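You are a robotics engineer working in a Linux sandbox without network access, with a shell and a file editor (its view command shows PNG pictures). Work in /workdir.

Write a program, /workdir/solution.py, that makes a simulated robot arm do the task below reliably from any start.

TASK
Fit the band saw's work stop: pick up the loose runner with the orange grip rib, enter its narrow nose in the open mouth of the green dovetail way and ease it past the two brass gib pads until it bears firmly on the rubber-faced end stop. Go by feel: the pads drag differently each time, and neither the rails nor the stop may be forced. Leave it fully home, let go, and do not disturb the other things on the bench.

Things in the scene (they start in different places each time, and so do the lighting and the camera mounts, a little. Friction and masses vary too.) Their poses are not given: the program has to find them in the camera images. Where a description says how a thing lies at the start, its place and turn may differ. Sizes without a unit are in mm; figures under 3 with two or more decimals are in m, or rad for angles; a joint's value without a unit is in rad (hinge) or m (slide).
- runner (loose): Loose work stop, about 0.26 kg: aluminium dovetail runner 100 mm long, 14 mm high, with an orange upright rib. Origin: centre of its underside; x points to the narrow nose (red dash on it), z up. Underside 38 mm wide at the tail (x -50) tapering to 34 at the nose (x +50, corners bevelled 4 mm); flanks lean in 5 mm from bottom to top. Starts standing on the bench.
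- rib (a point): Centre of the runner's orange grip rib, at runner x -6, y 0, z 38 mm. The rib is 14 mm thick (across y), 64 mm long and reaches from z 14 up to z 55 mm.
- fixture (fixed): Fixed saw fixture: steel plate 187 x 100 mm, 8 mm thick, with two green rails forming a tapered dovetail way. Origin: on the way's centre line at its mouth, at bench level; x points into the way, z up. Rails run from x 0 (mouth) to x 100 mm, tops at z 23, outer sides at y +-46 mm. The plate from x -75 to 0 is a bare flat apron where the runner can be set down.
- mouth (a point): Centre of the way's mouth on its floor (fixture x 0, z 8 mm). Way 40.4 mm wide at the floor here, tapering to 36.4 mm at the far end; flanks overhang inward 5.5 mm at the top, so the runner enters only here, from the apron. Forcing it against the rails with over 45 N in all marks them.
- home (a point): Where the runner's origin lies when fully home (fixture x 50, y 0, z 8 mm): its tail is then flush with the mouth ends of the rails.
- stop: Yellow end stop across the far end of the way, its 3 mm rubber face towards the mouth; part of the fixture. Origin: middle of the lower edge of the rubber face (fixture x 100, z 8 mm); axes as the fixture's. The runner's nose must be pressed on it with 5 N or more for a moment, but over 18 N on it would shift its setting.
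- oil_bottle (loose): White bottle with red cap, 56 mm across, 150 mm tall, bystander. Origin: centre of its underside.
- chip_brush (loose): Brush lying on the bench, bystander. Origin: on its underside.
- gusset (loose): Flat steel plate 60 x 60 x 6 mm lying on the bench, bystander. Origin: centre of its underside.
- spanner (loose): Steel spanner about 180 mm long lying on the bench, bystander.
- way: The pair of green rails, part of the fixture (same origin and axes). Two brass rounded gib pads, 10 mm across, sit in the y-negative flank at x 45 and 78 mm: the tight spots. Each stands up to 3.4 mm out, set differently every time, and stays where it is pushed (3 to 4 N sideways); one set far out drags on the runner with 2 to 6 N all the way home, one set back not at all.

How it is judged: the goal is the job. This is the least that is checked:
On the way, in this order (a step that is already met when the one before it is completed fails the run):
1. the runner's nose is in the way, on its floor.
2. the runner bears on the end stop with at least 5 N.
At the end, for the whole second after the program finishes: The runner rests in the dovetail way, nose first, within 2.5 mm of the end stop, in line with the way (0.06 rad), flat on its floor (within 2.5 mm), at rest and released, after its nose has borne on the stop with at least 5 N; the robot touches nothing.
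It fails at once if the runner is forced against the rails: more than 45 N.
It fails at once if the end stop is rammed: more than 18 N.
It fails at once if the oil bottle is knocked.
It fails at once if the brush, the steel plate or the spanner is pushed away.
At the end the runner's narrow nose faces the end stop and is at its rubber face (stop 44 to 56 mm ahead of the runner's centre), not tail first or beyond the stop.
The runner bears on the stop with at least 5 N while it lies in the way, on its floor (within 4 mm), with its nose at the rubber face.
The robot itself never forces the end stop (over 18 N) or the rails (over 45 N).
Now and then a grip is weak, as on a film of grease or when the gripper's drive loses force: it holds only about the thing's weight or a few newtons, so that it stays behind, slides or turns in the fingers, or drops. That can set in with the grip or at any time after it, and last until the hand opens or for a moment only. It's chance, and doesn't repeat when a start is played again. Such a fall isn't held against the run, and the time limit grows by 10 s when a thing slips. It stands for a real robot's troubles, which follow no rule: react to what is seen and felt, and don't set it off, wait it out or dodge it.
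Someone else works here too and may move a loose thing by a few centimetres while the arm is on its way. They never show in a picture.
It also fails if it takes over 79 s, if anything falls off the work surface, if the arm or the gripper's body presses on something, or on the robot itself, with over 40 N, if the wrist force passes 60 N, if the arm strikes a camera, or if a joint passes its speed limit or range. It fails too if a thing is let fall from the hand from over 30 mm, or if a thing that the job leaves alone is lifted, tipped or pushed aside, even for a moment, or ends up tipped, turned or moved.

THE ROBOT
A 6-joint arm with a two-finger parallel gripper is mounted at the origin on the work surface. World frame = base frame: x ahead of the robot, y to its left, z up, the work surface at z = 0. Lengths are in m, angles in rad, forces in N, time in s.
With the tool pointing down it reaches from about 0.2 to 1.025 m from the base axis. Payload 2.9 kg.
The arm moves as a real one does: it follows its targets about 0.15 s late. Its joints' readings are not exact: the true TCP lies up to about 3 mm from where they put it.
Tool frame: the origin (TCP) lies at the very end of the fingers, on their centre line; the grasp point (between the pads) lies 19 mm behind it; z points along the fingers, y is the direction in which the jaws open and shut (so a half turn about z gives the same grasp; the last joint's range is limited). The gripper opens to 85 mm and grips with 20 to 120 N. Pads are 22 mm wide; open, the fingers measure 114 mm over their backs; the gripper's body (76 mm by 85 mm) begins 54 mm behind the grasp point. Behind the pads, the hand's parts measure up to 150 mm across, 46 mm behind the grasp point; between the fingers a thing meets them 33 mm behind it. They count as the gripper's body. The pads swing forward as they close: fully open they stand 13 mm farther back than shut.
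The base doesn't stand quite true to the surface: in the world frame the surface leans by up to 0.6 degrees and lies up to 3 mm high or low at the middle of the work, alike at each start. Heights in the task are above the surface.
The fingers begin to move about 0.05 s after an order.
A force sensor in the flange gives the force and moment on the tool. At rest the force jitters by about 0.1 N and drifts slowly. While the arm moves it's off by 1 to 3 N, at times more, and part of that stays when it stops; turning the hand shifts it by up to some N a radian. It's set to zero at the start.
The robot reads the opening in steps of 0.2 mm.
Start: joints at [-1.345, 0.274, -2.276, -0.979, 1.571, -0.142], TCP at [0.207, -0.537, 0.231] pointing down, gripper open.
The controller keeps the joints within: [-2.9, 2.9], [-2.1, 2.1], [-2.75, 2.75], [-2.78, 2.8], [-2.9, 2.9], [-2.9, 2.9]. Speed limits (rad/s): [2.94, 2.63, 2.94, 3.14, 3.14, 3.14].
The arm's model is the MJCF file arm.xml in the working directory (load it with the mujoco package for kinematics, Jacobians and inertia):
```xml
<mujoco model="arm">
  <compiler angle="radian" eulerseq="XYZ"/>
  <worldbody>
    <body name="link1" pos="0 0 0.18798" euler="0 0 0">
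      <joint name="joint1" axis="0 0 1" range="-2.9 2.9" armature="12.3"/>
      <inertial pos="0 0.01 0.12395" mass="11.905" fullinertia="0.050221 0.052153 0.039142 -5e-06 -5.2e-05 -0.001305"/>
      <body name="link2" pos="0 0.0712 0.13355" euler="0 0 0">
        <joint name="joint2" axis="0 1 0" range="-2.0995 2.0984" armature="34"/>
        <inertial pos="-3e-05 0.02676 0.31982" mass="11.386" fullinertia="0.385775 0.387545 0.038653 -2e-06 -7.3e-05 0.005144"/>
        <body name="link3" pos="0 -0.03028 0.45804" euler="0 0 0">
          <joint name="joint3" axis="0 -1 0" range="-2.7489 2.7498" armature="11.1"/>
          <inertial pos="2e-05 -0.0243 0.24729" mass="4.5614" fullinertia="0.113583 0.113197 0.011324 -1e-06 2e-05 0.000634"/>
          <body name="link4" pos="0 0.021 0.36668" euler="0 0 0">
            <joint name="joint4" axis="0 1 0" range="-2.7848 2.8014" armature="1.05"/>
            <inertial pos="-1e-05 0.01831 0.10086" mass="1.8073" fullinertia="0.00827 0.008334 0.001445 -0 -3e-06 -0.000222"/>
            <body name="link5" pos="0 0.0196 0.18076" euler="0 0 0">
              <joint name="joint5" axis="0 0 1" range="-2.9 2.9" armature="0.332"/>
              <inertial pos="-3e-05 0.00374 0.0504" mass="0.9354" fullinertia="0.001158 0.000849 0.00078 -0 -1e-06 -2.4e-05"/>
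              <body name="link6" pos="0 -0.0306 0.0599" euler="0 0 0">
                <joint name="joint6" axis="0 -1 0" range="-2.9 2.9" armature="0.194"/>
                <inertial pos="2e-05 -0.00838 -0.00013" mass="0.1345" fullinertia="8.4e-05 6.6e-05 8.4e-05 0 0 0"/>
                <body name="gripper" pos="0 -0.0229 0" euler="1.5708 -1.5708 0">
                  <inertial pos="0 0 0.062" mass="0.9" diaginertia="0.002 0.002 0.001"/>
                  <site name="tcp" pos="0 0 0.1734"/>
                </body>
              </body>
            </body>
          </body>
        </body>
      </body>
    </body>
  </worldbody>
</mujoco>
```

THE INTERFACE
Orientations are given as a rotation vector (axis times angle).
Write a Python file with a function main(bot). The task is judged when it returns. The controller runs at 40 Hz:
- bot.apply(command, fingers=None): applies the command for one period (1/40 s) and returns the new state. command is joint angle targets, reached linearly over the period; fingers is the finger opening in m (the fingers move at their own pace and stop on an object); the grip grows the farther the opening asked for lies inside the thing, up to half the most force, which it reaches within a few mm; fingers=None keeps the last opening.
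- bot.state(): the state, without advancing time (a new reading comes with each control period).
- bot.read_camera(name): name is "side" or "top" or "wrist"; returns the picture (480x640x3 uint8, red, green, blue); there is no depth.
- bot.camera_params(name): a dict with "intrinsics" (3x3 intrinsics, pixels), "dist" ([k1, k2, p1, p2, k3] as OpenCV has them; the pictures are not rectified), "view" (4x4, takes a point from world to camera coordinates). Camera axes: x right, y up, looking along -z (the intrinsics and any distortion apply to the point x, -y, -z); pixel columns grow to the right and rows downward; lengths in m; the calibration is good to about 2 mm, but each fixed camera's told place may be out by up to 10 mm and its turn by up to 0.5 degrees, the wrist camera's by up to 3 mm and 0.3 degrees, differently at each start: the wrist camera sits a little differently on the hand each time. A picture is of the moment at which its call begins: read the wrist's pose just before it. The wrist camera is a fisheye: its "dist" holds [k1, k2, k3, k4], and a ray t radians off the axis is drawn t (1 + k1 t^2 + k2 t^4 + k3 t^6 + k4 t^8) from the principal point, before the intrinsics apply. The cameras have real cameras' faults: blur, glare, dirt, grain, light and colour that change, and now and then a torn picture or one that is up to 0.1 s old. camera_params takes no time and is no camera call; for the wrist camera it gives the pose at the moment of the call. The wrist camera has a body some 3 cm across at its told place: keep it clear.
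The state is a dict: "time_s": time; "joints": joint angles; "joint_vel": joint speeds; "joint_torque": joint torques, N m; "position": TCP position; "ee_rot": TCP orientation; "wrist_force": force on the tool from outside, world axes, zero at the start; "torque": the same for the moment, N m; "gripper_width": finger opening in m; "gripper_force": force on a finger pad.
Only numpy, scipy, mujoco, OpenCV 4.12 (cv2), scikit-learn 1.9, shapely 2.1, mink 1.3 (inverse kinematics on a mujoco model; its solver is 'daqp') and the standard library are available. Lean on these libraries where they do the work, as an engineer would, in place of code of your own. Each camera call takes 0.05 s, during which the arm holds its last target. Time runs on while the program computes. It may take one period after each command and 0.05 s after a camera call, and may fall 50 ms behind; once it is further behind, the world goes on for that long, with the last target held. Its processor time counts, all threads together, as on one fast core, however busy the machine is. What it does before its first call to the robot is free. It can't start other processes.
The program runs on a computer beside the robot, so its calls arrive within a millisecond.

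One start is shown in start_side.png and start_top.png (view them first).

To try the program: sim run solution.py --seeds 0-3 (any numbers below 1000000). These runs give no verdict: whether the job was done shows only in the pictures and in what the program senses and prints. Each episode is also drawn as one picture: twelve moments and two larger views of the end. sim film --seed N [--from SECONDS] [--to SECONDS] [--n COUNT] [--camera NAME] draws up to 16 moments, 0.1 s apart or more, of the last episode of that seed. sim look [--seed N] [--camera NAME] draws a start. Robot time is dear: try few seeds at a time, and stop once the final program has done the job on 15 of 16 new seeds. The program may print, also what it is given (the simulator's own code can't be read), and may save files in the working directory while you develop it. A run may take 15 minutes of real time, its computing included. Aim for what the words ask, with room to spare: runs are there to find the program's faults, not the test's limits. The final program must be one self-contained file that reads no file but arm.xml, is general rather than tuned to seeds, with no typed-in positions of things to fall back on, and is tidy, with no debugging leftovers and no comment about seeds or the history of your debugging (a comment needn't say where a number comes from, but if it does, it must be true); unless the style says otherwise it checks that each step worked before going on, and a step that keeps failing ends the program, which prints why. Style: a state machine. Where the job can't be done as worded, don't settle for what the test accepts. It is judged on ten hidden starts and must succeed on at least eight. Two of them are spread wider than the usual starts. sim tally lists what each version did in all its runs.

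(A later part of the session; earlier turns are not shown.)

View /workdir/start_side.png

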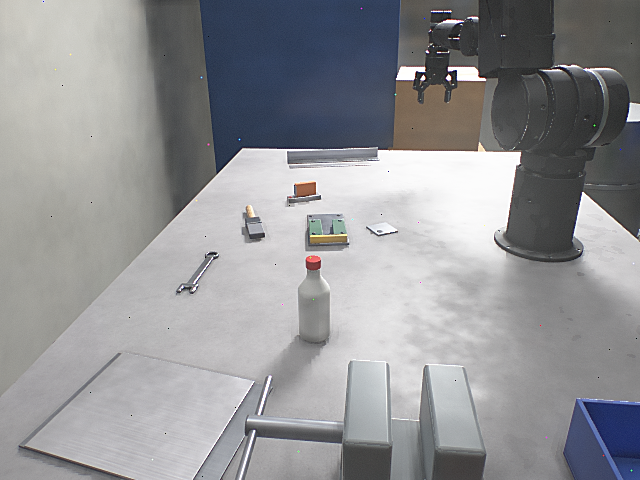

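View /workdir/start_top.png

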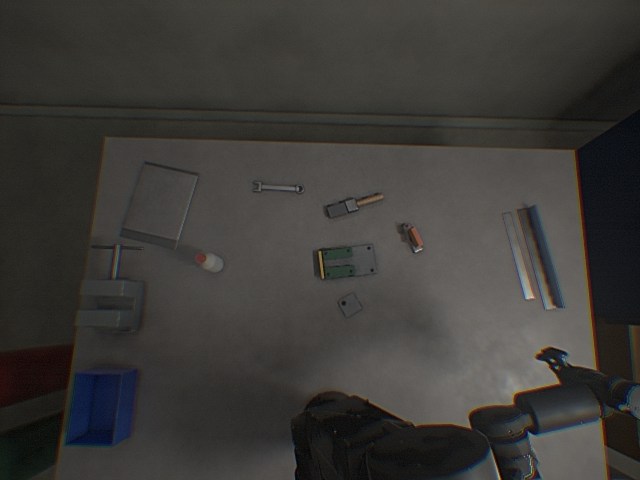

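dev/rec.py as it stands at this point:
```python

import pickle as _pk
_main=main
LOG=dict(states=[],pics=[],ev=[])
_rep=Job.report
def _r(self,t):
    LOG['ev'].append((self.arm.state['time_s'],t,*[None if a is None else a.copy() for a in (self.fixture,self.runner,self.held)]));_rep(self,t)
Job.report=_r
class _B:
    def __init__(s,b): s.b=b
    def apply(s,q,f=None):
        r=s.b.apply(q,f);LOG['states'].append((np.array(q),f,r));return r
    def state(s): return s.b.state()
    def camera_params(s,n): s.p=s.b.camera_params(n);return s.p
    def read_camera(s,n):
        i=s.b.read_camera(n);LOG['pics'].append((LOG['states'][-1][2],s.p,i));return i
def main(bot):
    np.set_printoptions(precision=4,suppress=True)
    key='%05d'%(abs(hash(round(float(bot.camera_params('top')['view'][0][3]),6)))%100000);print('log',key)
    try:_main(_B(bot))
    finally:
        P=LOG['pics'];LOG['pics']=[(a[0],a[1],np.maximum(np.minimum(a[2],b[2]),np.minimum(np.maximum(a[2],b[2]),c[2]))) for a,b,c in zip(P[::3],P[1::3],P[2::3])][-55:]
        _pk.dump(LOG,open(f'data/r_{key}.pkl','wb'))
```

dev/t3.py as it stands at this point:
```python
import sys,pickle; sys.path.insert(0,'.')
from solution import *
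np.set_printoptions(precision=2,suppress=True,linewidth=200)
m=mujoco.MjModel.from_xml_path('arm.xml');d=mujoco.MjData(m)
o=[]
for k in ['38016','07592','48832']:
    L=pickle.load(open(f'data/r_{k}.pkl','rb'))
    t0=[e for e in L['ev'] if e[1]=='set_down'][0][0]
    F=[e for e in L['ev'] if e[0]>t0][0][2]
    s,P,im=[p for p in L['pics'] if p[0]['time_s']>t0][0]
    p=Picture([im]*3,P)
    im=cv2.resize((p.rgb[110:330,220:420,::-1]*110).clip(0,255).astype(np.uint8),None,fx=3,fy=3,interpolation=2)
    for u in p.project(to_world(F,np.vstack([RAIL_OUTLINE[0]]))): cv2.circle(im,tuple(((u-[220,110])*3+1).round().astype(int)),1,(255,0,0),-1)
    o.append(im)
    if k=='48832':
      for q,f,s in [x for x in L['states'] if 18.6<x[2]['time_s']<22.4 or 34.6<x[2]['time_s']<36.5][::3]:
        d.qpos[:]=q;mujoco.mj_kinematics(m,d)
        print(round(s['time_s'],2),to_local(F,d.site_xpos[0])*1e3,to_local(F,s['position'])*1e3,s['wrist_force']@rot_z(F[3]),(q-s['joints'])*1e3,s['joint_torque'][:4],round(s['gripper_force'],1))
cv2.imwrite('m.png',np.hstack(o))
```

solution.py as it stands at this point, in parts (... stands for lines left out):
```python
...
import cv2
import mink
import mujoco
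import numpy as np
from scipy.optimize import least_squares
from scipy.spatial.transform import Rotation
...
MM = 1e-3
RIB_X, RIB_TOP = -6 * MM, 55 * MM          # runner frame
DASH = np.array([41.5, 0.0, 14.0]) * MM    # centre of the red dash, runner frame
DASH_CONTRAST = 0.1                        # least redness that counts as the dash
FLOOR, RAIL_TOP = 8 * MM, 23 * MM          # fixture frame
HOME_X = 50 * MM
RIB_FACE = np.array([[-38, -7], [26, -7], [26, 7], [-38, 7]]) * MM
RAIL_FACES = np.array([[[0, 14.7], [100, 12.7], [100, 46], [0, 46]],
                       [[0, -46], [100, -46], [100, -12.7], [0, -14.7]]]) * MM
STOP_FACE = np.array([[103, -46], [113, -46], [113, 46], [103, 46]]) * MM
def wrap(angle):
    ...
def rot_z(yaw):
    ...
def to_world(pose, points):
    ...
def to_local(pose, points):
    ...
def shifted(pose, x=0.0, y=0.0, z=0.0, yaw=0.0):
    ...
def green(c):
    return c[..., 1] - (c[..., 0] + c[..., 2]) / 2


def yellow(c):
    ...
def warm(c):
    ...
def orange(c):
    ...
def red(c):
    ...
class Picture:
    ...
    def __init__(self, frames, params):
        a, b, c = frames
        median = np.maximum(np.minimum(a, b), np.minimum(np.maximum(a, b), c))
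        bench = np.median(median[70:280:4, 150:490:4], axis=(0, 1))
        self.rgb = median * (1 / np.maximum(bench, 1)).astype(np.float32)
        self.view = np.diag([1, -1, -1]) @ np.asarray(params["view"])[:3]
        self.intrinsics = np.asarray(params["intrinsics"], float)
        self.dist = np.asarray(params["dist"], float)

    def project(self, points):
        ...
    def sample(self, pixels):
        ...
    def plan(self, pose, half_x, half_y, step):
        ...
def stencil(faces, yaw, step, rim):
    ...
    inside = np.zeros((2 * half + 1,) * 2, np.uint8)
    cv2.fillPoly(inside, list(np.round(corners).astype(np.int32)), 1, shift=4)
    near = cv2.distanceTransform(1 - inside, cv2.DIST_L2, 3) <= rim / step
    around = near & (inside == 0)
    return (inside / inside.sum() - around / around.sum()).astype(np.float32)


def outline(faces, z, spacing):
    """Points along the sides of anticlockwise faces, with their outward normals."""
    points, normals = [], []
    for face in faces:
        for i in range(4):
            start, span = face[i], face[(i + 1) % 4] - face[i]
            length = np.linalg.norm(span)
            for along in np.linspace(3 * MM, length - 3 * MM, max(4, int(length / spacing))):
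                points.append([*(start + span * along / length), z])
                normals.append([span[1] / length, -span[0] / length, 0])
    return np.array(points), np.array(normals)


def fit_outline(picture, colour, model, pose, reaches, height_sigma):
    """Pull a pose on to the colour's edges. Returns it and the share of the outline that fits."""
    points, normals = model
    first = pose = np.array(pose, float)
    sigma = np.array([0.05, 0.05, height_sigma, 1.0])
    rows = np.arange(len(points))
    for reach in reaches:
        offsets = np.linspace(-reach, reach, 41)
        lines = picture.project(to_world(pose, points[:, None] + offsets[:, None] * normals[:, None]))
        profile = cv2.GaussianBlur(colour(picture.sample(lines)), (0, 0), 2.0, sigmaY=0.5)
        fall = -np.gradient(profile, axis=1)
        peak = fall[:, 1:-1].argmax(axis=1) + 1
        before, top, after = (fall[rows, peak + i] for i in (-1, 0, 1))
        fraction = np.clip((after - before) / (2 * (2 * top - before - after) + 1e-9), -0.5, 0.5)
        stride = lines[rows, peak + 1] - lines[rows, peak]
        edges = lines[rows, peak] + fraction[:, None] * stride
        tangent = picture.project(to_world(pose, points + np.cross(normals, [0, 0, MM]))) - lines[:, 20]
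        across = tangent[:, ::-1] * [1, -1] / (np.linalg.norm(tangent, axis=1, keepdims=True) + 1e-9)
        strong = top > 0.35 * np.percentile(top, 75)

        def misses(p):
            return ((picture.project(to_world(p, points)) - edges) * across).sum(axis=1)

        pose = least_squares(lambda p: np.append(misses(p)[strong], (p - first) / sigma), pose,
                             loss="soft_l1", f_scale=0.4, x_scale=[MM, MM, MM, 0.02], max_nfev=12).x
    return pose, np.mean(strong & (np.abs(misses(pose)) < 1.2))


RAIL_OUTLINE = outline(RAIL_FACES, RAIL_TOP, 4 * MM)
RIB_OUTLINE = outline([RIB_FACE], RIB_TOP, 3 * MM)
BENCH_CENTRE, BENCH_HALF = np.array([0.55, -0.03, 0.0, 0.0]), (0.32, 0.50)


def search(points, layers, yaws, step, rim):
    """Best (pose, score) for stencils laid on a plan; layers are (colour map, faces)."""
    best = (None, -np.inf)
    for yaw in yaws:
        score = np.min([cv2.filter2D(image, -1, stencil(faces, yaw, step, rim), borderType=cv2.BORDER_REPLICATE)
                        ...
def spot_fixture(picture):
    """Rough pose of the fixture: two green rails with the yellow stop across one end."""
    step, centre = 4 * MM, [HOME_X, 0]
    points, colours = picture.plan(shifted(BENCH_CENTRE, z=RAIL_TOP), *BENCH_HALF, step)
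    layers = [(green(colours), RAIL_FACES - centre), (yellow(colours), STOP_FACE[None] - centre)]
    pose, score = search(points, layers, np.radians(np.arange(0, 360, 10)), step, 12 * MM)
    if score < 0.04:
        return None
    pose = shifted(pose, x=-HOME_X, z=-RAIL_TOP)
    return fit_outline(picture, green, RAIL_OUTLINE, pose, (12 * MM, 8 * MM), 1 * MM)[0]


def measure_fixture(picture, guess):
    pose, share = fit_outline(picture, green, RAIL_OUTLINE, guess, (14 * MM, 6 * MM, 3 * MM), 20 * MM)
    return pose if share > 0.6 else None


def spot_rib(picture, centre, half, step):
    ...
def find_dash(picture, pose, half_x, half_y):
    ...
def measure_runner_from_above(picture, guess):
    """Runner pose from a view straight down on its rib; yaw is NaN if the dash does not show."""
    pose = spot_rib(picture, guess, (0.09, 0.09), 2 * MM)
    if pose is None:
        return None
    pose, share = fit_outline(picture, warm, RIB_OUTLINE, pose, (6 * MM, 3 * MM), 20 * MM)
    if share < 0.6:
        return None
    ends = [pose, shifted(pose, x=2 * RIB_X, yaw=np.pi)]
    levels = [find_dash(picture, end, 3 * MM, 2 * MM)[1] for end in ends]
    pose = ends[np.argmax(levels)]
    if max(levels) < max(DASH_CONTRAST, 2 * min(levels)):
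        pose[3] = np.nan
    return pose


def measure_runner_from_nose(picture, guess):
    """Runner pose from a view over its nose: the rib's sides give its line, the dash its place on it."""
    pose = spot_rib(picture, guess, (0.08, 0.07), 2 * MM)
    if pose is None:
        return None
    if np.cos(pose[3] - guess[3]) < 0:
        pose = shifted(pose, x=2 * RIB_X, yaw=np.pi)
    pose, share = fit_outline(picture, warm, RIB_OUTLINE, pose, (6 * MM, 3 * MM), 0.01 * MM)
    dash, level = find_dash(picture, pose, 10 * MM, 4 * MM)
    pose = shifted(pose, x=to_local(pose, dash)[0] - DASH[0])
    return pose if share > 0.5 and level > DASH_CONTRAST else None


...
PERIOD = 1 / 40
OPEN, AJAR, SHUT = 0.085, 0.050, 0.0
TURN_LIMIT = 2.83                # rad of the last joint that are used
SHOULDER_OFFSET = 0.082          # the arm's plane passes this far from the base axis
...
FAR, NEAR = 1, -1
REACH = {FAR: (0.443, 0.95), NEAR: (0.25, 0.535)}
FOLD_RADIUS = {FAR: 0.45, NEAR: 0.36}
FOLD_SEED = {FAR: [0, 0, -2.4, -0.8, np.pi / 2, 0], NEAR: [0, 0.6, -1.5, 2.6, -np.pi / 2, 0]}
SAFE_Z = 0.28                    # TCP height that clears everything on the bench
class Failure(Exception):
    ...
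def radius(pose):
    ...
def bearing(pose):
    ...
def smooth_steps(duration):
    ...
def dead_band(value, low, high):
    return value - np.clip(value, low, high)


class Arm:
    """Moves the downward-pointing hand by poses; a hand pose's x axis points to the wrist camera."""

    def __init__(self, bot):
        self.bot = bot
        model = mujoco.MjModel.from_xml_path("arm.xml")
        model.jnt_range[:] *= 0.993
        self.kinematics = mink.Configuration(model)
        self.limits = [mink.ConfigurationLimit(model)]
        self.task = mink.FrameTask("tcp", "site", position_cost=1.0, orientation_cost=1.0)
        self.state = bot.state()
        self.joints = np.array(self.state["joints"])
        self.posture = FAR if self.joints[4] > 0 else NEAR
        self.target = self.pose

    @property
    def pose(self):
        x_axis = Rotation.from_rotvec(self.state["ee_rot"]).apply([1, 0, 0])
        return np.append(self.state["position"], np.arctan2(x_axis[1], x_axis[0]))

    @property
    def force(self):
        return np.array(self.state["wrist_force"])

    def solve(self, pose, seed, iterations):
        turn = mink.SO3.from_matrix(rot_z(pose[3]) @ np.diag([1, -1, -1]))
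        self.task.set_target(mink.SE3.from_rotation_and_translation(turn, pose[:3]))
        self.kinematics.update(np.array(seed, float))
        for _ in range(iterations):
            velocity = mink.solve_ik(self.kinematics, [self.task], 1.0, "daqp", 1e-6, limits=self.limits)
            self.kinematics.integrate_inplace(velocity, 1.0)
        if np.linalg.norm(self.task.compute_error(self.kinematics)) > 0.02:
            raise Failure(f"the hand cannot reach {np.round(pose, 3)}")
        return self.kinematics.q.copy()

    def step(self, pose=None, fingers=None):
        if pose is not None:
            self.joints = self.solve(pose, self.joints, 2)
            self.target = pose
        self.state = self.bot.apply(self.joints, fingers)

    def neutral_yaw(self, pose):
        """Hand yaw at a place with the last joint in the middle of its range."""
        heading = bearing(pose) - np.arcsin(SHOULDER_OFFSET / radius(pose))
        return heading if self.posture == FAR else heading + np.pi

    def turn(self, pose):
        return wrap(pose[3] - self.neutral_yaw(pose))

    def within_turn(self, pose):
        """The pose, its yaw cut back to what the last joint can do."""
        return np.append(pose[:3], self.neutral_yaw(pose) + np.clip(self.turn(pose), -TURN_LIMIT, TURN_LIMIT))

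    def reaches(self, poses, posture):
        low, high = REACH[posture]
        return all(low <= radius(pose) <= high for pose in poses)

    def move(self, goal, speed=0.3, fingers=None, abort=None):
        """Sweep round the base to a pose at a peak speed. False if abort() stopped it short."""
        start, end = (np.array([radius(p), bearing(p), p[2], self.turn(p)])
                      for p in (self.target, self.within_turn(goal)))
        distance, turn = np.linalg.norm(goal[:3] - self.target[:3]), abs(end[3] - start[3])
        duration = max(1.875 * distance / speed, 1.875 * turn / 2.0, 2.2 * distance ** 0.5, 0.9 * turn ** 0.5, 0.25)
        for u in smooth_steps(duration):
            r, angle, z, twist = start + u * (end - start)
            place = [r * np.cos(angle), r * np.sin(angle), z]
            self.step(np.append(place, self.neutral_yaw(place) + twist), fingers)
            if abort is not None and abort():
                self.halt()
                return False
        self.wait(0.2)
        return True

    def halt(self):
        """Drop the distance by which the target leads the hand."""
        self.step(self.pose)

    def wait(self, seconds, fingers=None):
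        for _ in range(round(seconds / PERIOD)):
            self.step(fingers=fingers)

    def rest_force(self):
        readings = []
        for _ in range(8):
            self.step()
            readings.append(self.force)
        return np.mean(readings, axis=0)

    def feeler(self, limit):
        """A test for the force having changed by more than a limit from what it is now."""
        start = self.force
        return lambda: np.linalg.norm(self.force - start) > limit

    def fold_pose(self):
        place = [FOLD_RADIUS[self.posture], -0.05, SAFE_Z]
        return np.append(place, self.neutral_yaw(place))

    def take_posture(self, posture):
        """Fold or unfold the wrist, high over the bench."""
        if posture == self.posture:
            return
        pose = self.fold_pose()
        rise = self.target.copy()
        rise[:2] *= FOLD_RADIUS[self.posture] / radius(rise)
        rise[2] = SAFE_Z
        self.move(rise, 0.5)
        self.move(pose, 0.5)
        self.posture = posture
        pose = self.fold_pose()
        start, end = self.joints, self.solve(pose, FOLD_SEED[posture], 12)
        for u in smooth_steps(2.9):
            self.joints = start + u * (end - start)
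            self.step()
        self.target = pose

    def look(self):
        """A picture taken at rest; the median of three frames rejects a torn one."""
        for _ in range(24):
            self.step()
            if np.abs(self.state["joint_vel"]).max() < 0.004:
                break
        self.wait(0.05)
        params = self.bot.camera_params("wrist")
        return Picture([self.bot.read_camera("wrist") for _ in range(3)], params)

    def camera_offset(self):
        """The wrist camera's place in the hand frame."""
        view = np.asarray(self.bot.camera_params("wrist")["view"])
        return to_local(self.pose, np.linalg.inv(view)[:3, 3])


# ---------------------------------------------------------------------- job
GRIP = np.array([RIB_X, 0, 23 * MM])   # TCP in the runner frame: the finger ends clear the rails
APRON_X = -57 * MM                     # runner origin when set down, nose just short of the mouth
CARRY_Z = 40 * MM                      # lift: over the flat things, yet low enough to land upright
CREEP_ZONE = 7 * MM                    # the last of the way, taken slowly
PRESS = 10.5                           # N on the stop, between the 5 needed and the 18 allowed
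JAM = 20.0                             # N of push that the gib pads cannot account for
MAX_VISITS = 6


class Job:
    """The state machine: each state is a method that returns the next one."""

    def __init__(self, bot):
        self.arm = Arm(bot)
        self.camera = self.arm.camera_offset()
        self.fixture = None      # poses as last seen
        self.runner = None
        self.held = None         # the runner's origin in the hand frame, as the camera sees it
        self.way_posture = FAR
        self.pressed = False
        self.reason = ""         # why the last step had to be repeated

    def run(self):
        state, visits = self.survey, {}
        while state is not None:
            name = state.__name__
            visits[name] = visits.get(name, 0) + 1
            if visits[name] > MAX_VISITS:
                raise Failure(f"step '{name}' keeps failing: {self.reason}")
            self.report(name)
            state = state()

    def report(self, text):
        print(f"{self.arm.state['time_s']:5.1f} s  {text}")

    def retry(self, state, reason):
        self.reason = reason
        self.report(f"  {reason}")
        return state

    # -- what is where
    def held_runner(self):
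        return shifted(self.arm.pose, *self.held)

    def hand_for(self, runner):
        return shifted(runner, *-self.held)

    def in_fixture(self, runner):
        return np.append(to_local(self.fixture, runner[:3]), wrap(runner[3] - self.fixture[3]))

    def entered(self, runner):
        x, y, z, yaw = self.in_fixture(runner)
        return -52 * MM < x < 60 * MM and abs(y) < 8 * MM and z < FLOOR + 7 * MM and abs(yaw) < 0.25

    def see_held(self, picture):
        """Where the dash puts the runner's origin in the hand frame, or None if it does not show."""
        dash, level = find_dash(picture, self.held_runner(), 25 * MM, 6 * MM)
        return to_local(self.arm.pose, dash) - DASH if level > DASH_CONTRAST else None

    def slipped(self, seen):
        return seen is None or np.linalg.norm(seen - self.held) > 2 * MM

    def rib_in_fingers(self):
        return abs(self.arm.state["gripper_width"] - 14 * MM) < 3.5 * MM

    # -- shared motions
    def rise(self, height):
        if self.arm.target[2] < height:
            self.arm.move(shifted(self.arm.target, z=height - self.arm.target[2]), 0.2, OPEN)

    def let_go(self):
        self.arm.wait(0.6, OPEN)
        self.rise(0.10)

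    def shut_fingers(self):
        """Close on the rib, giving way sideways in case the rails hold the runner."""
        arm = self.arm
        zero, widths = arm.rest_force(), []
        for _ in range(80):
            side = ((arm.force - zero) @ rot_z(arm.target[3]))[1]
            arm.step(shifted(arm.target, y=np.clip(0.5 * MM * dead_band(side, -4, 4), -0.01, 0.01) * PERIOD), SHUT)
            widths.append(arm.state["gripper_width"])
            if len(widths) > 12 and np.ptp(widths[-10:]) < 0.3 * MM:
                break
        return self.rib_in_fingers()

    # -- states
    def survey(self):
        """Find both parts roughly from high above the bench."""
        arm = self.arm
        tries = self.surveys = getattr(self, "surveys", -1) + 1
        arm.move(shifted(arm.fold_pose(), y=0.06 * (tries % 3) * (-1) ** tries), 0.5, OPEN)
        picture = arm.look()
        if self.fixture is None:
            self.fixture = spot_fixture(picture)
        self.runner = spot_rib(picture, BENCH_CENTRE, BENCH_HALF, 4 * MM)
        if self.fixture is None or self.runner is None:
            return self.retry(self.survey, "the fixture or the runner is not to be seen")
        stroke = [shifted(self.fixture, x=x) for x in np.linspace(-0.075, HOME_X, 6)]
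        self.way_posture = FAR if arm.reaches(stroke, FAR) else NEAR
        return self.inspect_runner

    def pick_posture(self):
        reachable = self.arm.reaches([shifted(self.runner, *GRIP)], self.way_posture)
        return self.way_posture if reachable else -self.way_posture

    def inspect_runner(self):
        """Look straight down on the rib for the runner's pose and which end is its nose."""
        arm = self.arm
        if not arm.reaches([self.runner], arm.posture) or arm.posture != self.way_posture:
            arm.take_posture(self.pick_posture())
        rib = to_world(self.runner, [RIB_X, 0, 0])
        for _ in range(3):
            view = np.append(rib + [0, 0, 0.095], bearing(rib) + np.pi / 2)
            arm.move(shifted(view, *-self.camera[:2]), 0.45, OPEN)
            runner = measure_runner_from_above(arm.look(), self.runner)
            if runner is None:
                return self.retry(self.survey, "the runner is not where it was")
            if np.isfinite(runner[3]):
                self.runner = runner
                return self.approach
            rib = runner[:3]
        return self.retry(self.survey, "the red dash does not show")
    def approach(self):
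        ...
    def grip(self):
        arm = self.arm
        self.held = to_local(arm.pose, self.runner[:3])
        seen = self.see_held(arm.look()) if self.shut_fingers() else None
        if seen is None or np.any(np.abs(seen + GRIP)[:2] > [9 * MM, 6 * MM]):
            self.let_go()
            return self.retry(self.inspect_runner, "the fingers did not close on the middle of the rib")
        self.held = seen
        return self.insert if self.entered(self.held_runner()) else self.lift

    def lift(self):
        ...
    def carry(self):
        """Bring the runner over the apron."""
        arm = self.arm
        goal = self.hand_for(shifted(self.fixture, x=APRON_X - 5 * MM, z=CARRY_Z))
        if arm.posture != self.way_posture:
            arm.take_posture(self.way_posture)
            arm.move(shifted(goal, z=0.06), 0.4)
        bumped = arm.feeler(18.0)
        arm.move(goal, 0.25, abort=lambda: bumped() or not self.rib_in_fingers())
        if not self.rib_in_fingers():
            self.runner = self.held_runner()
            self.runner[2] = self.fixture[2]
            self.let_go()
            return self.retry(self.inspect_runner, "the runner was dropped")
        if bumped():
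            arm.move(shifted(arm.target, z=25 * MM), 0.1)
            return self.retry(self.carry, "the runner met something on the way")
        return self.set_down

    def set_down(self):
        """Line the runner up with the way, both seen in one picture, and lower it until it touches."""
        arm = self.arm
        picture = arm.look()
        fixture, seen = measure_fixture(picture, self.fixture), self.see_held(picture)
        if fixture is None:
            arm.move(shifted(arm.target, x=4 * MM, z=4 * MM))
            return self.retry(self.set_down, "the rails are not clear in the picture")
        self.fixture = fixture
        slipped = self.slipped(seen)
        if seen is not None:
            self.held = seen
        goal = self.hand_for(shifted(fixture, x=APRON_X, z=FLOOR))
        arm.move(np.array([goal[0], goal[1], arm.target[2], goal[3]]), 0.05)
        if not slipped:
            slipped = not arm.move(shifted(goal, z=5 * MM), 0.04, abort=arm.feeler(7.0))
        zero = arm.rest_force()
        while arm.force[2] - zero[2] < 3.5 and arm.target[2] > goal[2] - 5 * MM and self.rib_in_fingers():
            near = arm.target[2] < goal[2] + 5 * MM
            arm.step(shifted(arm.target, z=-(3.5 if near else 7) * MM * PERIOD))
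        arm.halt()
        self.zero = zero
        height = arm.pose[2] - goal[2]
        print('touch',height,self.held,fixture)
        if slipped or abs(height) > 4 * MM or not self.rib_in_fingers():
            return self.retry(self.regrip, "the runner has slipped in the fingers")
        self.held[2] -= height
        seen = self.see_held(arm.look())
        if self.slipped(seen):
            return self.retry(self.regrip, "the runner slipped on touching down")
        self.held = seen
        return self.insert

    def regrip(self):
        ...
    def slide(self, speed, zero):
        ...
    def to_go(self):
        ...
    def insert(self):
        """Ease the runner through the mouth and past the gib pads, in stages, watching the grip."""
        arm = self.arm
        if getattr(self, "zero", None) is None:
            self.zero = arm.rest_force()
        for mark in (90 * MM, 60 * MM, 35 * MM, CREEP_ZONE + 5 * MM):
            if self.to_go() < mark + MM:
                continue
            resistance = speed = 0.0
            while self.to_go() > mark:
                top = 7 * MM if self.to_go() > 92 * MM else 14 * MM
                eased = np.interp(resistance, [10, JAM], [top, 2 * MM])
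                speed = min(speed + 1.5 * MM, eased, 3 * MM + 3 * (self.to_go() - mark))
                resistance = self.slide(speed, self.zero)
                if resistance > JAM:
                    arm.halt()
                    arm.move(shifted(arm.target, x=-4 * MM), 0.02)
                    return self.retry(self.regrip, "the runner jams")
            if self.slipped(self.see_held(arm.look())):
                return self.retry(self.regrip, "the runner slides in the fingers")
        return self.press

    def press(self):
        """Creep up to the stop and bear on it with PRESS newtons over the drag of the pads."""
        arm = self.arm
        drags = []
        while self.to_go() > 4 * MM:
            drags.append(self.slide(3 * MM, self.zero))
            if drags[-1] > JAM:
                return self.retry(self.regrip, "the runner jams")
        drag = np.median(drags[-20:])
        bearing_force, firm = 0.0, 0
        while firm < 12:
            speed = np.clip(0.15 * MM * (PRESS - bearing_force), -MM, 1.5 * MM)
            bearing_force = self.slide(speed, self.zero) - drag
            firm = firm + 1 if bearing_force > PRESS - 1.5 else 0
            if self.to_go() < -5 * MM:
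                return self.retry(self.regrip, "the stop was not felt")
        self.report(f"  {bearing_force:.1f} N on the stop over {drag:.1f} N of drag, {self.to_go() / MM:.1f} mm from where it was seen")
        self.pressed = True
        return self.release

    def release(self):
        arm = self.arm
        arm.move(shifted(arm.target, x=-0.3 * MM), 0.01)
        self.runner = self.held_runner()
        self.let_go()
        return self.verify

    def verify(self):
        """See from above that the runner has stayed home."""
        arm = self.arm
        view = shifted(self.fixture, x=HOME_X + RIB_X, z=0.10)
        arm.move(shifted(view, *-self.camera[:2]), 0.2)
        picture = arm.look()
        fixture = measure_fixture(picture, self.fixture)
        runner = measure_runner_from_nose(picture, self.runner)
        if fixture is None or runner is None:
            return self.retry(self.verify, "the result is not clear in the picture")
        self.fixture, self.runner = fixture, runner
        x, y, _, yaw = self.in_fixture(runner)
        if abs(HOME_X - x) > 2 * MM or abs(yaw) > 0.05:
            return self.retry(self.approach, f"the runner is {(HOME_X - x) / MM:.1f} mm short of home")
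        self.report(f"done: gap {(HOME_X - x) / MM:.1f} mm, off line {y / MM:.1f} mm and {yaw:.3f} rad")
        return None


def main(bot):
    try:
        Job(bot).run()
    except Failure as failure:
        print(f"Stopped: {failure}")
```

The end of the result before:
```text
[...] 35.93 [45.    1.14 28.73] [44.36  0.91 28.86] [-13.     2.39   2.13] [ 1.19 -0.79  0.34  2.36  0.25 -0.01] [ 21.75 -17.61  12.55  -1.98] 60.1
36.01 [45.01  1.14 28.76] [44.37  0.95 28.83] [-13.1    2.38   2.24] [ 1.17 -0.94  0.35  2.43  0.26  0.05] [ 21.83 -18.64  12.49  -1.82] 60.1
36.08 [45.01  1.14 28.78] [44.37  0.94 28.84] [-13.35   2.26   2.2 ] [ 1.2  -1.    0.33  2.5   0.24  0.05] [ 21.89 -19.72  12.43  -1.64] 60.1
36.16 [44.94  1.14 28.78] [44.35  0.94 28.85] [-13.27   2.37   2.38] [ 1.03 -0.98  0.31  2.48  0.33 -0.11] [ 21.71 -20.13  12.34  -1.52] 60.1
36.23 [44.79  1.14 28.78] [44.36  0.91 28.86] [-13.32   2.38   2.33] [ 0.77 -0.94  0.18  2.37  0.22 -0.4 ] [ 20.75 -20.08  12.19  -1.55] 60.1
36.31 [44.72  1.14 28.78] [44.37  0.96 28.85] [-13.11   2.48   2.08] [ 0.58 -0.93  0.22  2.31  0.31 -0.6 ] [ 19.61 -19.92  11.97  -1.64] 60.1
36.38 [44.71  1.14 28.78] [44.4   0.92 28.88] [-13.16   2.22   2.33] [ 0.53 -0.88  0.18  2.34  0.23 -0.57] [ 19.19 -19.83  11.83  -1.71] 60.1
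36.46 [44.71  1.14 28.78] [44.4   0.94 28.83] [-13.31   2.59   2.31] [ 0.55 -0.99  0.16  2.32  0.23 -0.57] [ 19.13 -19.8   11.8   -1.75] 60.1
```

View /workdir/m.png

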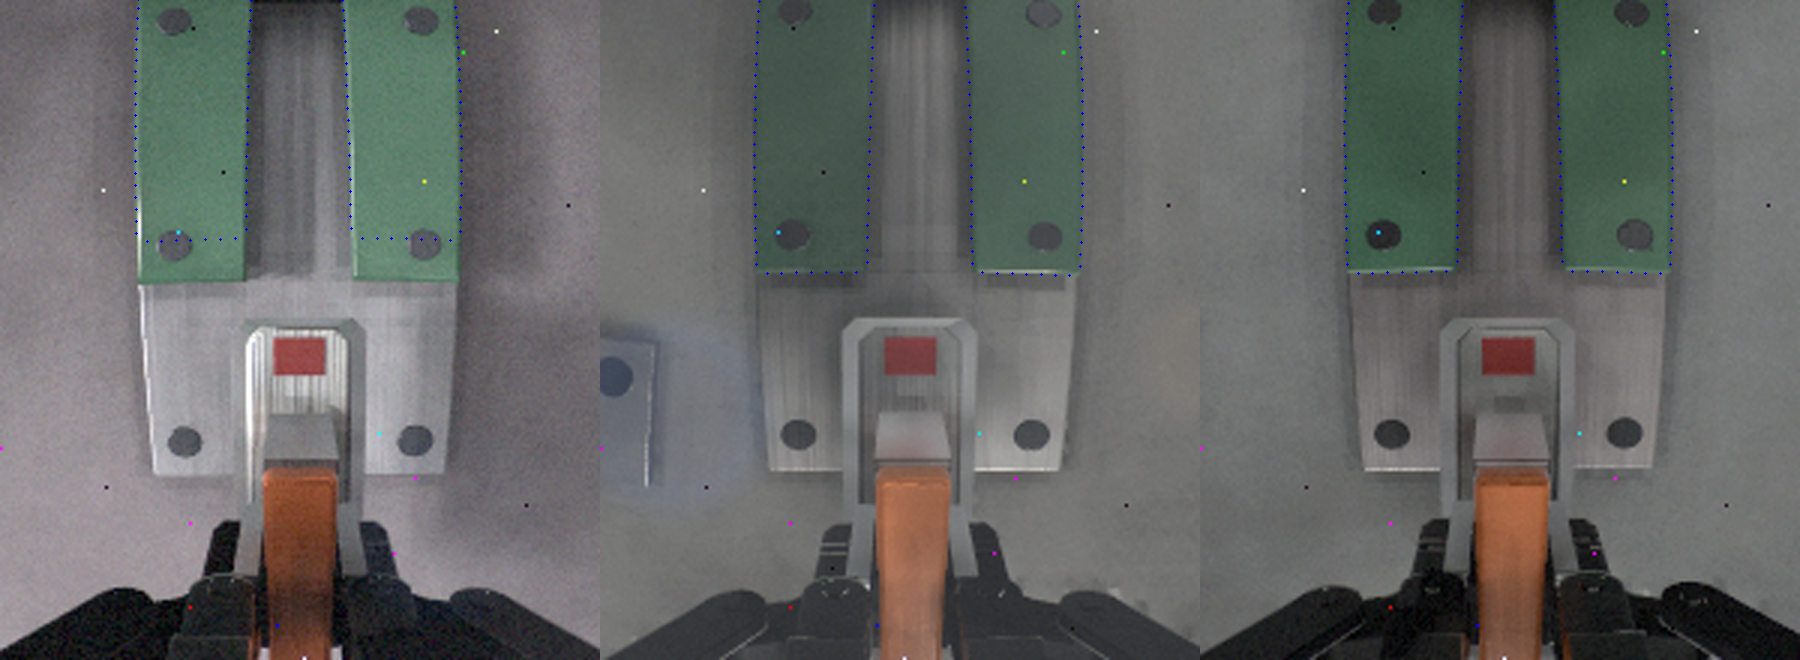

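```bash
cd /workdir; python - <<'E'
s=open('solution.py').read()
def rep(a,b):
    global s
    assert s.count(a)==1,(s.count(a),a)
    s=s.replace(a,b)
def between(a,b,new):
    global s
    i=s.index(a);j=s.index(b,i);s=s[:i]+new+s[j:]
rep("return c[..., 1] - (c[..., 0] + c[..., 2]) / 2","return c[..., 1] - np.maximum(c[..., 0], (c[..., 0] + c[..., 2]) / 2)")
between("def outline(","RAIL_OUTLINE",'''def outline(faces, z, spacing):
    """Points along the sides of anticlockwise faces, their outward normals and their sides' numbers."""
    points, normals, sides = [], [], []
    for face in faces:
        for side in range(4):
            start, span = face[side], face[(side + 1) % 4] - face[side]
            length = np.linalg.norm(span)
            for along in np.linspace(3 * MM, length - 3 * MM, max(6, int(length / spacing))):
                points.append([*(start + span * along / length), z])
                normals.append([span[1] / length, -span[0] / length, 0])
                sides.append(side)
    return np.array(points), np.array(normals), np.array(sides)


def fit_outline(picture, colour, model, pose, reaches, height_sigma):
    """Pull a pose on to a colour's edges. Returns it and the share that fits on the worst side.

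    A fifth unknown, the pixels by which blur shrinks the patch all round, keeps the height unbiased.
    """
    points, normals, sides = model
    first = unknowns = np.append(pose, 0.0)
    sigma = np.array([0.05, 0.05, height_sigma, 1.0, 1.0])
    rows = np.arange(len(points))
    for reach in reaches:
        pose, offsets = unknowns[:4], np.linspace(-reach, reach, 41)
        lines = picture.project(to_world(pose, points[:, None] + offsets[:, None] * normals[:, None]))
        profile = cv2.GaussianBlur(colour(picture.sample(lines)), (0, 0), 2.0, sigmaY=0.5)
        fall = -np.gradient(profile, axis=1)
        peak = fall[:, 1:-1].argmax(axis=1) + 1
        before, top, after = (fall[rows, peak + i] for i in (-1, 0, 1))
        fraction = np.clip((after - before) / (2 * (2 * top - before - after) + 1e-9), -0.5, 0.5)
        edges = lines[rows, peak] + fraction[:, None] * (lines[rows, peak + 1] - lines[rows, peak])
        tangent = picture.project(to_world(pose, points + np.cross(normals, [0, 0, MM]))) - lines[:, 20]
        across = tangent[:, ::-1] * [1, -1] / (np.linalg.norm(tangent, axis=1, keepdims=True) + 1e-9)
        strong = top > 0.25 * np.percentile(top, 75)

        def misses(u):
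            return ((picture.project(to_world(u[:4], points)) - edges) * across).sum(axis=1) - u[4]

        unknowns = least_squares(lambda u: np.append(misses(u)[strong], (u - first) / sigma), unknowns,
                                 loss="soft_l1", f_scale=0.4, x_scale=[MM, MM, MM, 0.02, 1], max_nfev=15).x
    fits = strong & (np.abs(misses(unknowns)) < 1.5)
    return unknowns[:4], min(fits[sides == side].mean() for side in range(4))


''')
rep("return pose if share > 0.6 else None","return pose if share > 0.4 else None")
rep("if share < 0.6:","if share < 0.4:")
between("    pose, share = fit_outline(picture, warm, RIB_OUTLINE, pose, (6 * MM, 3 * MM), 0.01","\n\n# -----",'''    pose, _ = fit_outline(picture, warm, RIB_OUTLINE, pose, (6 * MM, 3 * MM), 0.01 * MM)
    dash, level = find_dash(picture, pose, 12 * MM, 4 * MM)
    return shifted(pose, x=to_local(pose, dash)[0] - DASH[0]) if level > DASH_CONTRAST else None
''')
rep('''        a, b, c = frames
''','''        a, b, c = frames if len(frames) == 3 else frames * 3
''')
rep('''        self.wait(0.05)
        params = self.bot.camera_params("wrist")
        return Picture([self.bot.read_camera("wrist") for _ in range(3)], params)
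''','''        self.wait(0.05)
        return self.snap(3)

    def snap(self, frames=1):
        params = self.bot.camera_params("wrist")
        return Picture([self.bot.read_camera("wrist") for _ in range(frames)], params)
''')
between("GRIP = np.array","class Job:",'''GRIP = np.array([RIB_X, 0, 22 * MM])   # TCP in the runner frame: the finger ends clear the rails
WEIGHT = np.array([0, 0, 2.55])        # N, the runner's
APRON_X = -57 * MM                     # runner origin when set down, nose just short of the mouth
CARRY_Z = 40 * MM                      # lift: over the flat things, yet low enough to land upright
CREEP_ZONE, CREEP = 3 * MM, 1.3 * MM   # the last of the way, and the speed there per second
RUN_UP = 12 * MM                       # travel needed to feel the pads' drag before the stop
PRESS = 10.5                           # N on the stop, between the 5 needed and the 18 allowed
MAX_VISITS = 6


class Yielding:
    """One axis of the slide that gives way to forces outside a band.

    The joints stick until their targets lead them well, so the lead grows only while the contact
    lasts; then the axis rests a small gap clear of where the contact was.
    """

    def __init__(self, rest, low, high, gap):
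        self.rest, self.band, self.gap, self.lead = rest, (low, high), gap, 0.0

    def command(self, position, force):
        excess = dead_band(force, *self.band)
        if excess:
            self.rest = position + np.sign(excess) * self.gap
            self.lead = np.clip(self.lead + 0.5 * MM * excess * PERIOD, -1.5 * MM, 1.5 * MM)
        else:
            self.lead /= 2
        return self.rest + self.lead


''')
rep('''        self.pressed = False
''','''        self.surveys = 0
        self.zero = None         # the force reading with the runner hanging free
        self.line = None         # the hand's target in the fixture frame while it slides
        self.side = self.height = None
        self.drags = []          # recent resistance to the slide
''')
rep('''        tries = self.surveys = getattr(self, "surveys", -1) + 1
        arm.move(shifted(arm.fold_pose(), y=0.06 * (tries % 3) * (-1) ** tries), 0.5, OPEN)
''','''        arm.move(shifted(arm.fold_pose(), y=(0, -0.10, 0.10)[self.surveys % 3]), 0.5, OPEN)
        self.surveys += 1
''')
rep('''        return -52 * MM < x < 60 * MM and abs(y)''','''        return -62 * MM < x < 60 * MM and abs(y)''')
rep('''    def entered(self, runner):
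''','''    def on_line(self, runner):
        """Whether the runner stands on the fixture, at the way's mouth or in it."""
''')
between("    def shut_fingers","    # -- states",'''    def shut_fingers(self):
        """Close on the rib, giving way to the bench and to rails that may hold the runner."""
        arm = self.arm
        start, widths = arm.target, []
        free = arm.rest_force()
        self.zero = free - WEIGHT
        side, height = Yielding(0.0, -5.0, 5.0, 0.0), Yielding(0.0, -np.inf, 8.0, 0.0)
        for _ in range(80):
            force, at = (arm.force - free) @ rot_z(start[3]), to_local(start, arm.pose[:3])
            arm.step(shifted(start, y=side.command(at[1], force[1]), z=height.command(at[2], force[2])), SHUT)
            widths.append(arm.state["gripper_width"])
            if len(widths) > 12 and np.ptp(widths[-10:]) < 0.3 * MM:
                break
        return self.rib_in_fingers()

    def start_slide(self, lift):
        """Take the hand's place as the start of a slide, with the runner to be eased off the floor."""
        self.line = self.in_fixture(self.arm.pose)
        self.line[3] = 0.0
        centred = self.to_go() > 90 * MM
        self.side = Yielding(-self.held[1] if centred else self.line[1], -3.0, 9.0, 0.3 * MM)
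        self.height = Yielding(self.line[2] + lift, -4.5, 2.0, 0.5 * MM)
        self.drags = []

    def slide(self, speed, yielding=True):
        """One period along the way. Returns the force on the runner in the fixture's axes."""
        arm = self.arm
        force = (arm.force - self.zero) @ rot_z(self.fixture[3])
        self.line[0] += speed * PERIOD
        if yielding:
            at = self.in_fixture(arm.pose)
            self.line[1:3] = self.side.command(at[1], force[1]), self.height.command(at[2], force[2])
        arm.step(shifted(self.fixture, *self.line))
        return force

    def to_go(self):
        return HOME_X - self.in_fixture(self.held_runner())[0]

    @staticmethod
    def strain(force):
        """Load as a share of what is tolerated. The flanks bear three times a downward force."""
        return max(-force[0] / 18.0, abs(force[1]) / 22.0, -force[2] / 10.0, force[2] / 40.0)

''')
rep('''        return self.insert if self.entered(self.held_runner()) else self.lift
''','''        if not self.on_line(self.held_runner()):
            return self.lift
        self.start_slide(0.5 * MM)
        return self.insert
''')
between("        zero = arm.rest_force()\n        while arm.force[2]","    def release(",'''        self.zero = arm.rest_force()
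        while arm.force[2] - self.zero[2] < 3.5 and arm.target[2] > goal[2] - 4 * MM and self.rib_in_fingers():
            near = arm.target[2] < goal[2] + 5 * MM
            arm.step(shifted(arm.target, z=-(3.5 if near else 7) * MM * PERIOD))
        height = arm.pose[2] - goal[2]
        arm.halt()
        print('touch',height,self.held,fixture,np.array(arm.state['torque'])@rot_z(fixture[3]))
        if slipped or abs(height) > 3 * MM or not self.rib_in_fingers():
            return self.retry(self.regrip, "the runner has slipped in the fingers")
        self.held[2] -= height
        self.start_slide(2 * MM)
        arm.move(shifted(arm.target, z=2 * MM))
        seen = self.see_held(arm.look())
        if self.slipped(seen):
            return self.retry(self.regrip, "the runner slipped on touching down")
        self.held = seen
        return self.enter

    def regrip(self):
        """With the runner standing on the fixture, open the hand and take the rib afresh."""
        arm = self.arm
        arm.wait(0.6, OPEN)
        self.runner = self.held_runner()
        self.runner[2] = self.fixture[2] + FLOOR
        runner = measure_runner_from_nose(arm.look(), self.runner)
        if runner is None or not self.on_line(runner):
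            self.rise(0.10)
            return self.retry(self.inspect_runner, "the runner is off the way's line")
        self.runner = runner
        arm.move(shifted(runner, *GRIP + [0, -self.held[1], 0]), 0.05, AJAR, arm.feeler(8.0))
        return self.grip

    def enter(self):
        """Feed the nose into the mouth and let it down until it feels the way's floor."""
        while self.to_go() > 60 * MM:
            inside = self.to_go() < 94 * MM
            force = self.slide(9 * MM if inside else 6 * MM)
            if -force[0] > 10.0:
                return self.retry(self.back_off, "the nose catches at the mouth")
            if inside and force[2] > 2.0:
                break
            if inside:
                self.height.rest -= 1.2 * MM * PERIOD
        else:
            return self.retry(self.regrip, "the floor of the way was not felt")
        return self.insert

    def insert(self):
        """Ease the runner past the gib pads, slower the harder it goes, with an eye on the grip."""
        if self.to_go() < RUN_UP - 2 * MM:
            return self.back_off
        speed, strain, doubts, periods = 6 * MM, 0.0, 0, 0
        while self.to_go() > CREEP_ZONE:
            top = min(13 * MM, CREEP + 0.8 * (self.to_go() - CREEP_ZONE))
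            speed = min(speed + 0.5 * MM, top * np.interp(strain, [0.5, 0.9], [1, 0.15]))
            force = self.slide(speed)
            self.drags.append(-force[0])
            strain = self.strain(force)
            if strain > 1:
                return self.retry(self.regrip, "the runner binds")
            periods += 1
            if doubts or periods % 40 == 0 and self.to_go() > RUN_UP:
                doubts = doubts + 1 if self.slipped(self.see_held(self.arm.snap())) else 0
            if doubts > 1:
                return self.retry(self.regrip, "the runner slides in the fingers")
        return self.press

    def back_off(self):
        """Draw the runner back a little for a new run at it."""
        start = self.to_go()
        while self.to_go() < max(RUN_UP, start + 4 * MM):
            if self.strain(self.slide(-5 * MM) * [-1, 1, 1]) > 1:
                return self.retry(self.regrip, "the runner binds on drawing back")
        if self.to_go() < 90 * MM:
            return self.insert
        self.arm.move(shifted(self.arm.target, x=APRON_X - HOME_X + self.to_go()), 0.03)
        return self.lift

    def press(self):
        """Creep up to the stop and bear on it with PRESS newtons over the drag of the pads."""
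        drag = bearing_force = 0.0
        firm = 0
        while firm < 12:
            touching = bearing_force > 2.5
            if not touching:
                drag = np.median(self.drags[-40:-12])
            force = self.slide(np.clip(0.13 * MM * (PRESS - bearing_force), -MM, CREEP), not touching)
            bearing_force = -force[0] - drag
            if not touching:
                self.drags.append(-force[0])
            firm = firm + 1 if bearing_force > PRESS - 1.5 else 0
            if self.strain(force * [0, 1, 1]) > 1:
                return self.retry(self.regrip, "the runner binds")
            if self.to_go() < -3.5 * MM:
                return self.retry(self.regrip, "the stop was not felt")
        self.report(f"  {bearing_force:.1f} N on the stop over {drag:.1f} N of drag, "
                    f"{self.to_go() / MM:.1f} mm from where it was seen")
        return self.release

''')
rep('''        arm = self.arm
        arm.move(shifted(arm.target, x=-0.3 * MM), 0.01)
        self.runner = self.held_runner()
''','''        self.runner = self.held_runner()
''')
open('solution.py','w').write(s)
r=open('dev/rec.py').read()
i=r.index("        P=LOG['pics']");j=r.index("        _pk.dump")
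r=r[:i]+"        LOG['pics']=LOG['pics'][-55:]\n"+r[j:]
r=r.replace("i=s.b.read_camera(n);LOG['pics'].append((LOG['states'][-1][2],s.p,i));return i","return s.b.read_camera(n)")
r=r.replace("class _B:","""_pi=Picture.__init__
def _p(self,fr,P):
    _pi(self,fr,P);a,b,c=fr if len(fr)==3 else fr*3
    LOG['pics'].append((LOG['states'][-1][2],P,np.maximum(np.minimum(a,b),np.minimum(np.maximum(a,b),c))))
Picture.__init__=_p
class _B:""")
open('dev/rec.py','w').write(r)
E
cat > dev/t4.py <<'E'
import sys,pickle,glob; sys.path.insert(0,'.')
from solution import *
np.set_printoptions(precision=4,suppress=True)
for f in sorted(glob.glob('data/a_*')):
    log,_=pickle.load(open(f,'rb')); print(f)
    def pic(tag):
        L=[l for l in log if l[0]==tag]; return Picture([l[4] for l in L],L[1][3])
    p=pic('survey');F=spot_fixture(p);print(F);r=spot_rib(p,BENCH_CENTRE,BENCH_HALF,.004)
    for tag in ['fix_hi','fix_lo']: print(tag,fit_outline(pic(tag),green,RAIL_OUTLINE,F,(.014,.006,.003),.02))
    for tag in ['run_hi','run_lo']:
        p=pic(tag);g=spot_rib(p,r,(.1,.1),.002)
        print(tag,fit_outline(p,warm,RIB_OUTLINE,g,(.006,.003),.02))
for f in sorted(glob.glob('data/r_*')):
    L=pickle.load(open(f,'rb'));print(f)
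    s,P,im=L['pics'][1];g=measure_runner_from_above(Picture([im],P),L['ev'][1][3]);print(g)
    for s,P,im in L['pics'][1:4]:
        p=Picture([im],P);h,sh=fit_outline(p,warm,RIB_OUTLINE,g,(.006,.003),.02);print(h,sh,to_local(h,find_dash(p,h,.005,.004)[0])*1e3)
E
python dev/t4.py
```

```text
data/a_489_570.pkl
[0.4897 0.0785 0.0007 1.6236]
fix_hi (array([0.4905, 0.0782, 0.0035, 1.6242]), np.float64(1.0))
fix_lo (array([0.4908, 0.0774, 0.0025, 1.6223]), np.float64(1.0))
run_hi (array([ 0.5513, -0.3015,  0.0008,  2.0235]), np.float64(1.0))
run_lo (array([ 0.552 , -0.3019,  0.002 ,  2.0264]), np.float64(1.0))
data/a_558_579.pkl
[0.5316 0.0279 0.0014 1.2774]
fix_hi (array([0.5355, 0.0282, 0.0029, 1.278 ]), np.float64(1.0))
fix_lo (array([0.5358, 0.0294, 0.0018, 1.278 ]), np.float64(0.07142857142857142))
run_hi (array([ 0.5848, -0.1529,  0.0022,  2.1853]), np.float64(1.0))
run_lo (array([ 0.5847, -0.1527,  0.0001,  2.1915]), np.float64(1.0))
data/a_585_387.pkl
[0.6062 0.186  0.0006 1.8763]
fix_hi (array([0.6068, 0.1821, 0.0022, 1.8825]), np.float64(0.875))
fix_lo (array([0.6071, 0.1823, 0.0017, 1.8812]), np.float64(1.0))
run_hi (array([ 0.4066, -0.2216, -0.0047,  0.0456]), np.float64(1.0))
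run_lo (array([ 0.4077, -0.2214,  0.0017,  0.0404]), np.float64(1.0))
data/a_630_552.pkl
[ 0.6214  0.0853 -0.      1.2724]
fix_hi (array([ 0.6229,  0.0864, -0.0001,  1.2769]), np.float64(0.4375))
fix_lo (array([ 0.6229,  0.0862, -0.001 ,  1.2738]), np.float64(1.0))
run_hi (array([ 0.5563, -0.3058, -0.0014,  0.7377]), np.float64(1.0))
run_lo (array([ 0.5568, -0.3057, -0.0006,  0.7375]), np.float64(0.9523809523809523))
data/r_07592.pkl
[ 0.588  -0.1542  0.0008  2.1903]
[ 0.588  -0.1542  0.0008  2.1902] 1.0 [42.0142  0.0079 14.    ]
[ 0.5895 -0.1528  0.0022  2.1821] 1.0 [41.6153  0.5353 14.    ]
[ 0.5857 -0.1474  0.0093  2.1847] 1.0 [36.7576  0.1318 14.    ]
data/r_38016.pkl
[ 0.3953 -0.224   0.0014  3.1834]
[ 0.3953 -0.224   0.0016  3.1835] 1.0 [42.6156 -0.0238 14.    ]
[ 0.396  -0.2253  0.0076  3.1839] 1.0 [39.5827  0.0955 14.    ]
[ 0.3937 -0.2252  0.0084  3.1819] 1.0 [37.69   0.101 14.   ]
data/r_48832.pkl
[ 0.5527 -0.3016  0.0009  2.0264]
[ 0.5527 -0.3016  0.0008  2.0266] 1.0 [43.9785  0.1071 14.    ]
[ 0.5525 -0.3009  0.0043  2.0225] 1.0 [41.3146  0.4474 14.    ]
[ 0.5502 -0.2958  0.0103  2.0283] 1.0 [37.2076  0.0921 14.    ]
```

```bash
cd /workdir; python - <<'E'
s=open('solution.py').read()
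s=s.replace("return c[..., 1] - np.maximum(c[..., 0], (c[..., 0] + c[..., 2]) / 2)","return np.maximum(c[..., 1] - np.maximum(c[..., 0], (c[..., 0] + c[..., 2]) / 2), 0)").replace("41.5, 0.0","42.0, 0.0")
open('solution.py','w').write(s)
E
python dev/t4.py | grep -v "^run" | head -16
cat > dev/t5.py <<'E'
import sys,pickle,glob; sys.path.insert(0,'.')
from solution import *
np.set_printoptions(precision=4,suppress=True)
o=[]
for k in ['38016','07592','48832']:
    L=pickle.load(open(f'data/r_{k}.pkl','rb'))
    s,P,im=L['pics'][0];F=spot_fixture(Picture([im],P));print(F)
    t0=[e for e in L['ev'] if e[1]=='set_down'][0][0]
    s,P,im=[p for p in L['pics'] if p[0]['time_s']>t0][0];p=Picture([im],P)
    F,sh=fit_outline(p,green,RAIL_OUTLINE,F,(.014,.006,.003),.02);print(F,sh)
    pts,c=p.plan(shifted(F,x=.05,z=.023),.07,.055,.00025)
    a=(c[...,::-1]*110).clip(0,255).astype(np.uint8);b=cv2.cvtColor((green(c)*600).clip(0,255).astype(np.uint8),8)
    for i in (a,b): cv2.polylines(i,list(((RAIL_FACES-[-.02,-.055])*4000).astype(np.int32)),True,(0,0,255))
    o.append(np.vstack([a,b]))
cv2.imwrite('m.png',np.hstack(o))
E
python dev/t5.py
```

View /workdir/m.png

```text
data/a_489_570.pkl
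[0.4897 0.0781 0.0007 1.6245]
fix_hi (array([0.4904, 0.0772, 0.0028, 1.6229]), np.float64(1.0))
fix_lo (array([0.4908, 0.0774, 0.0026, 1.6225]), np.float64(1.0))
data/a_558_579.pkl
[0.5312 0.0267 0.0002 1.2784]
fix_hi (array([0.535 , 0.0264, 0.0014, 1.2781]), np.float64(1.0))
fix_lo (array([0.5349, 0.0264, 0.0013, 1.2782]), np.float64(1.0))
data/a_585_387.pkl
[0.6063 0.1859 0.0005 1.8755]
fix_hi (array([0.6068, 0.1821, 0.0024, 1.8818]), np.float64(1.0))
fix_lo (array([0.6071, 0.1823, 0.0015, 1.881 ]), np.float64(1.0))
data/a_630_552.pkl
[ 0.6213  0.0849 -0.      1.2722]
fix_hi (array([ 0.6227,  0.0859, -0.0007,  1.2759]), np.float64(1.0))
fix_lo (array([ 0.6229,  0.0862, -0.001 ,  1.2744]), np.float64(0.9285714285714286))
[0.6071 0.1862 0.0005 1.8767]
[0.6077 0.1817 0.0018 1.8806] 0.94
[0.5311 0.0274 0.0003 1.281 ]
[0.5344 0.0261 0.0011 1.2784] 1.0
[0.4897 0.0783 0.0011 1.6195]
[0.491  0.0774 0.0023 1.6234] 0.98
```

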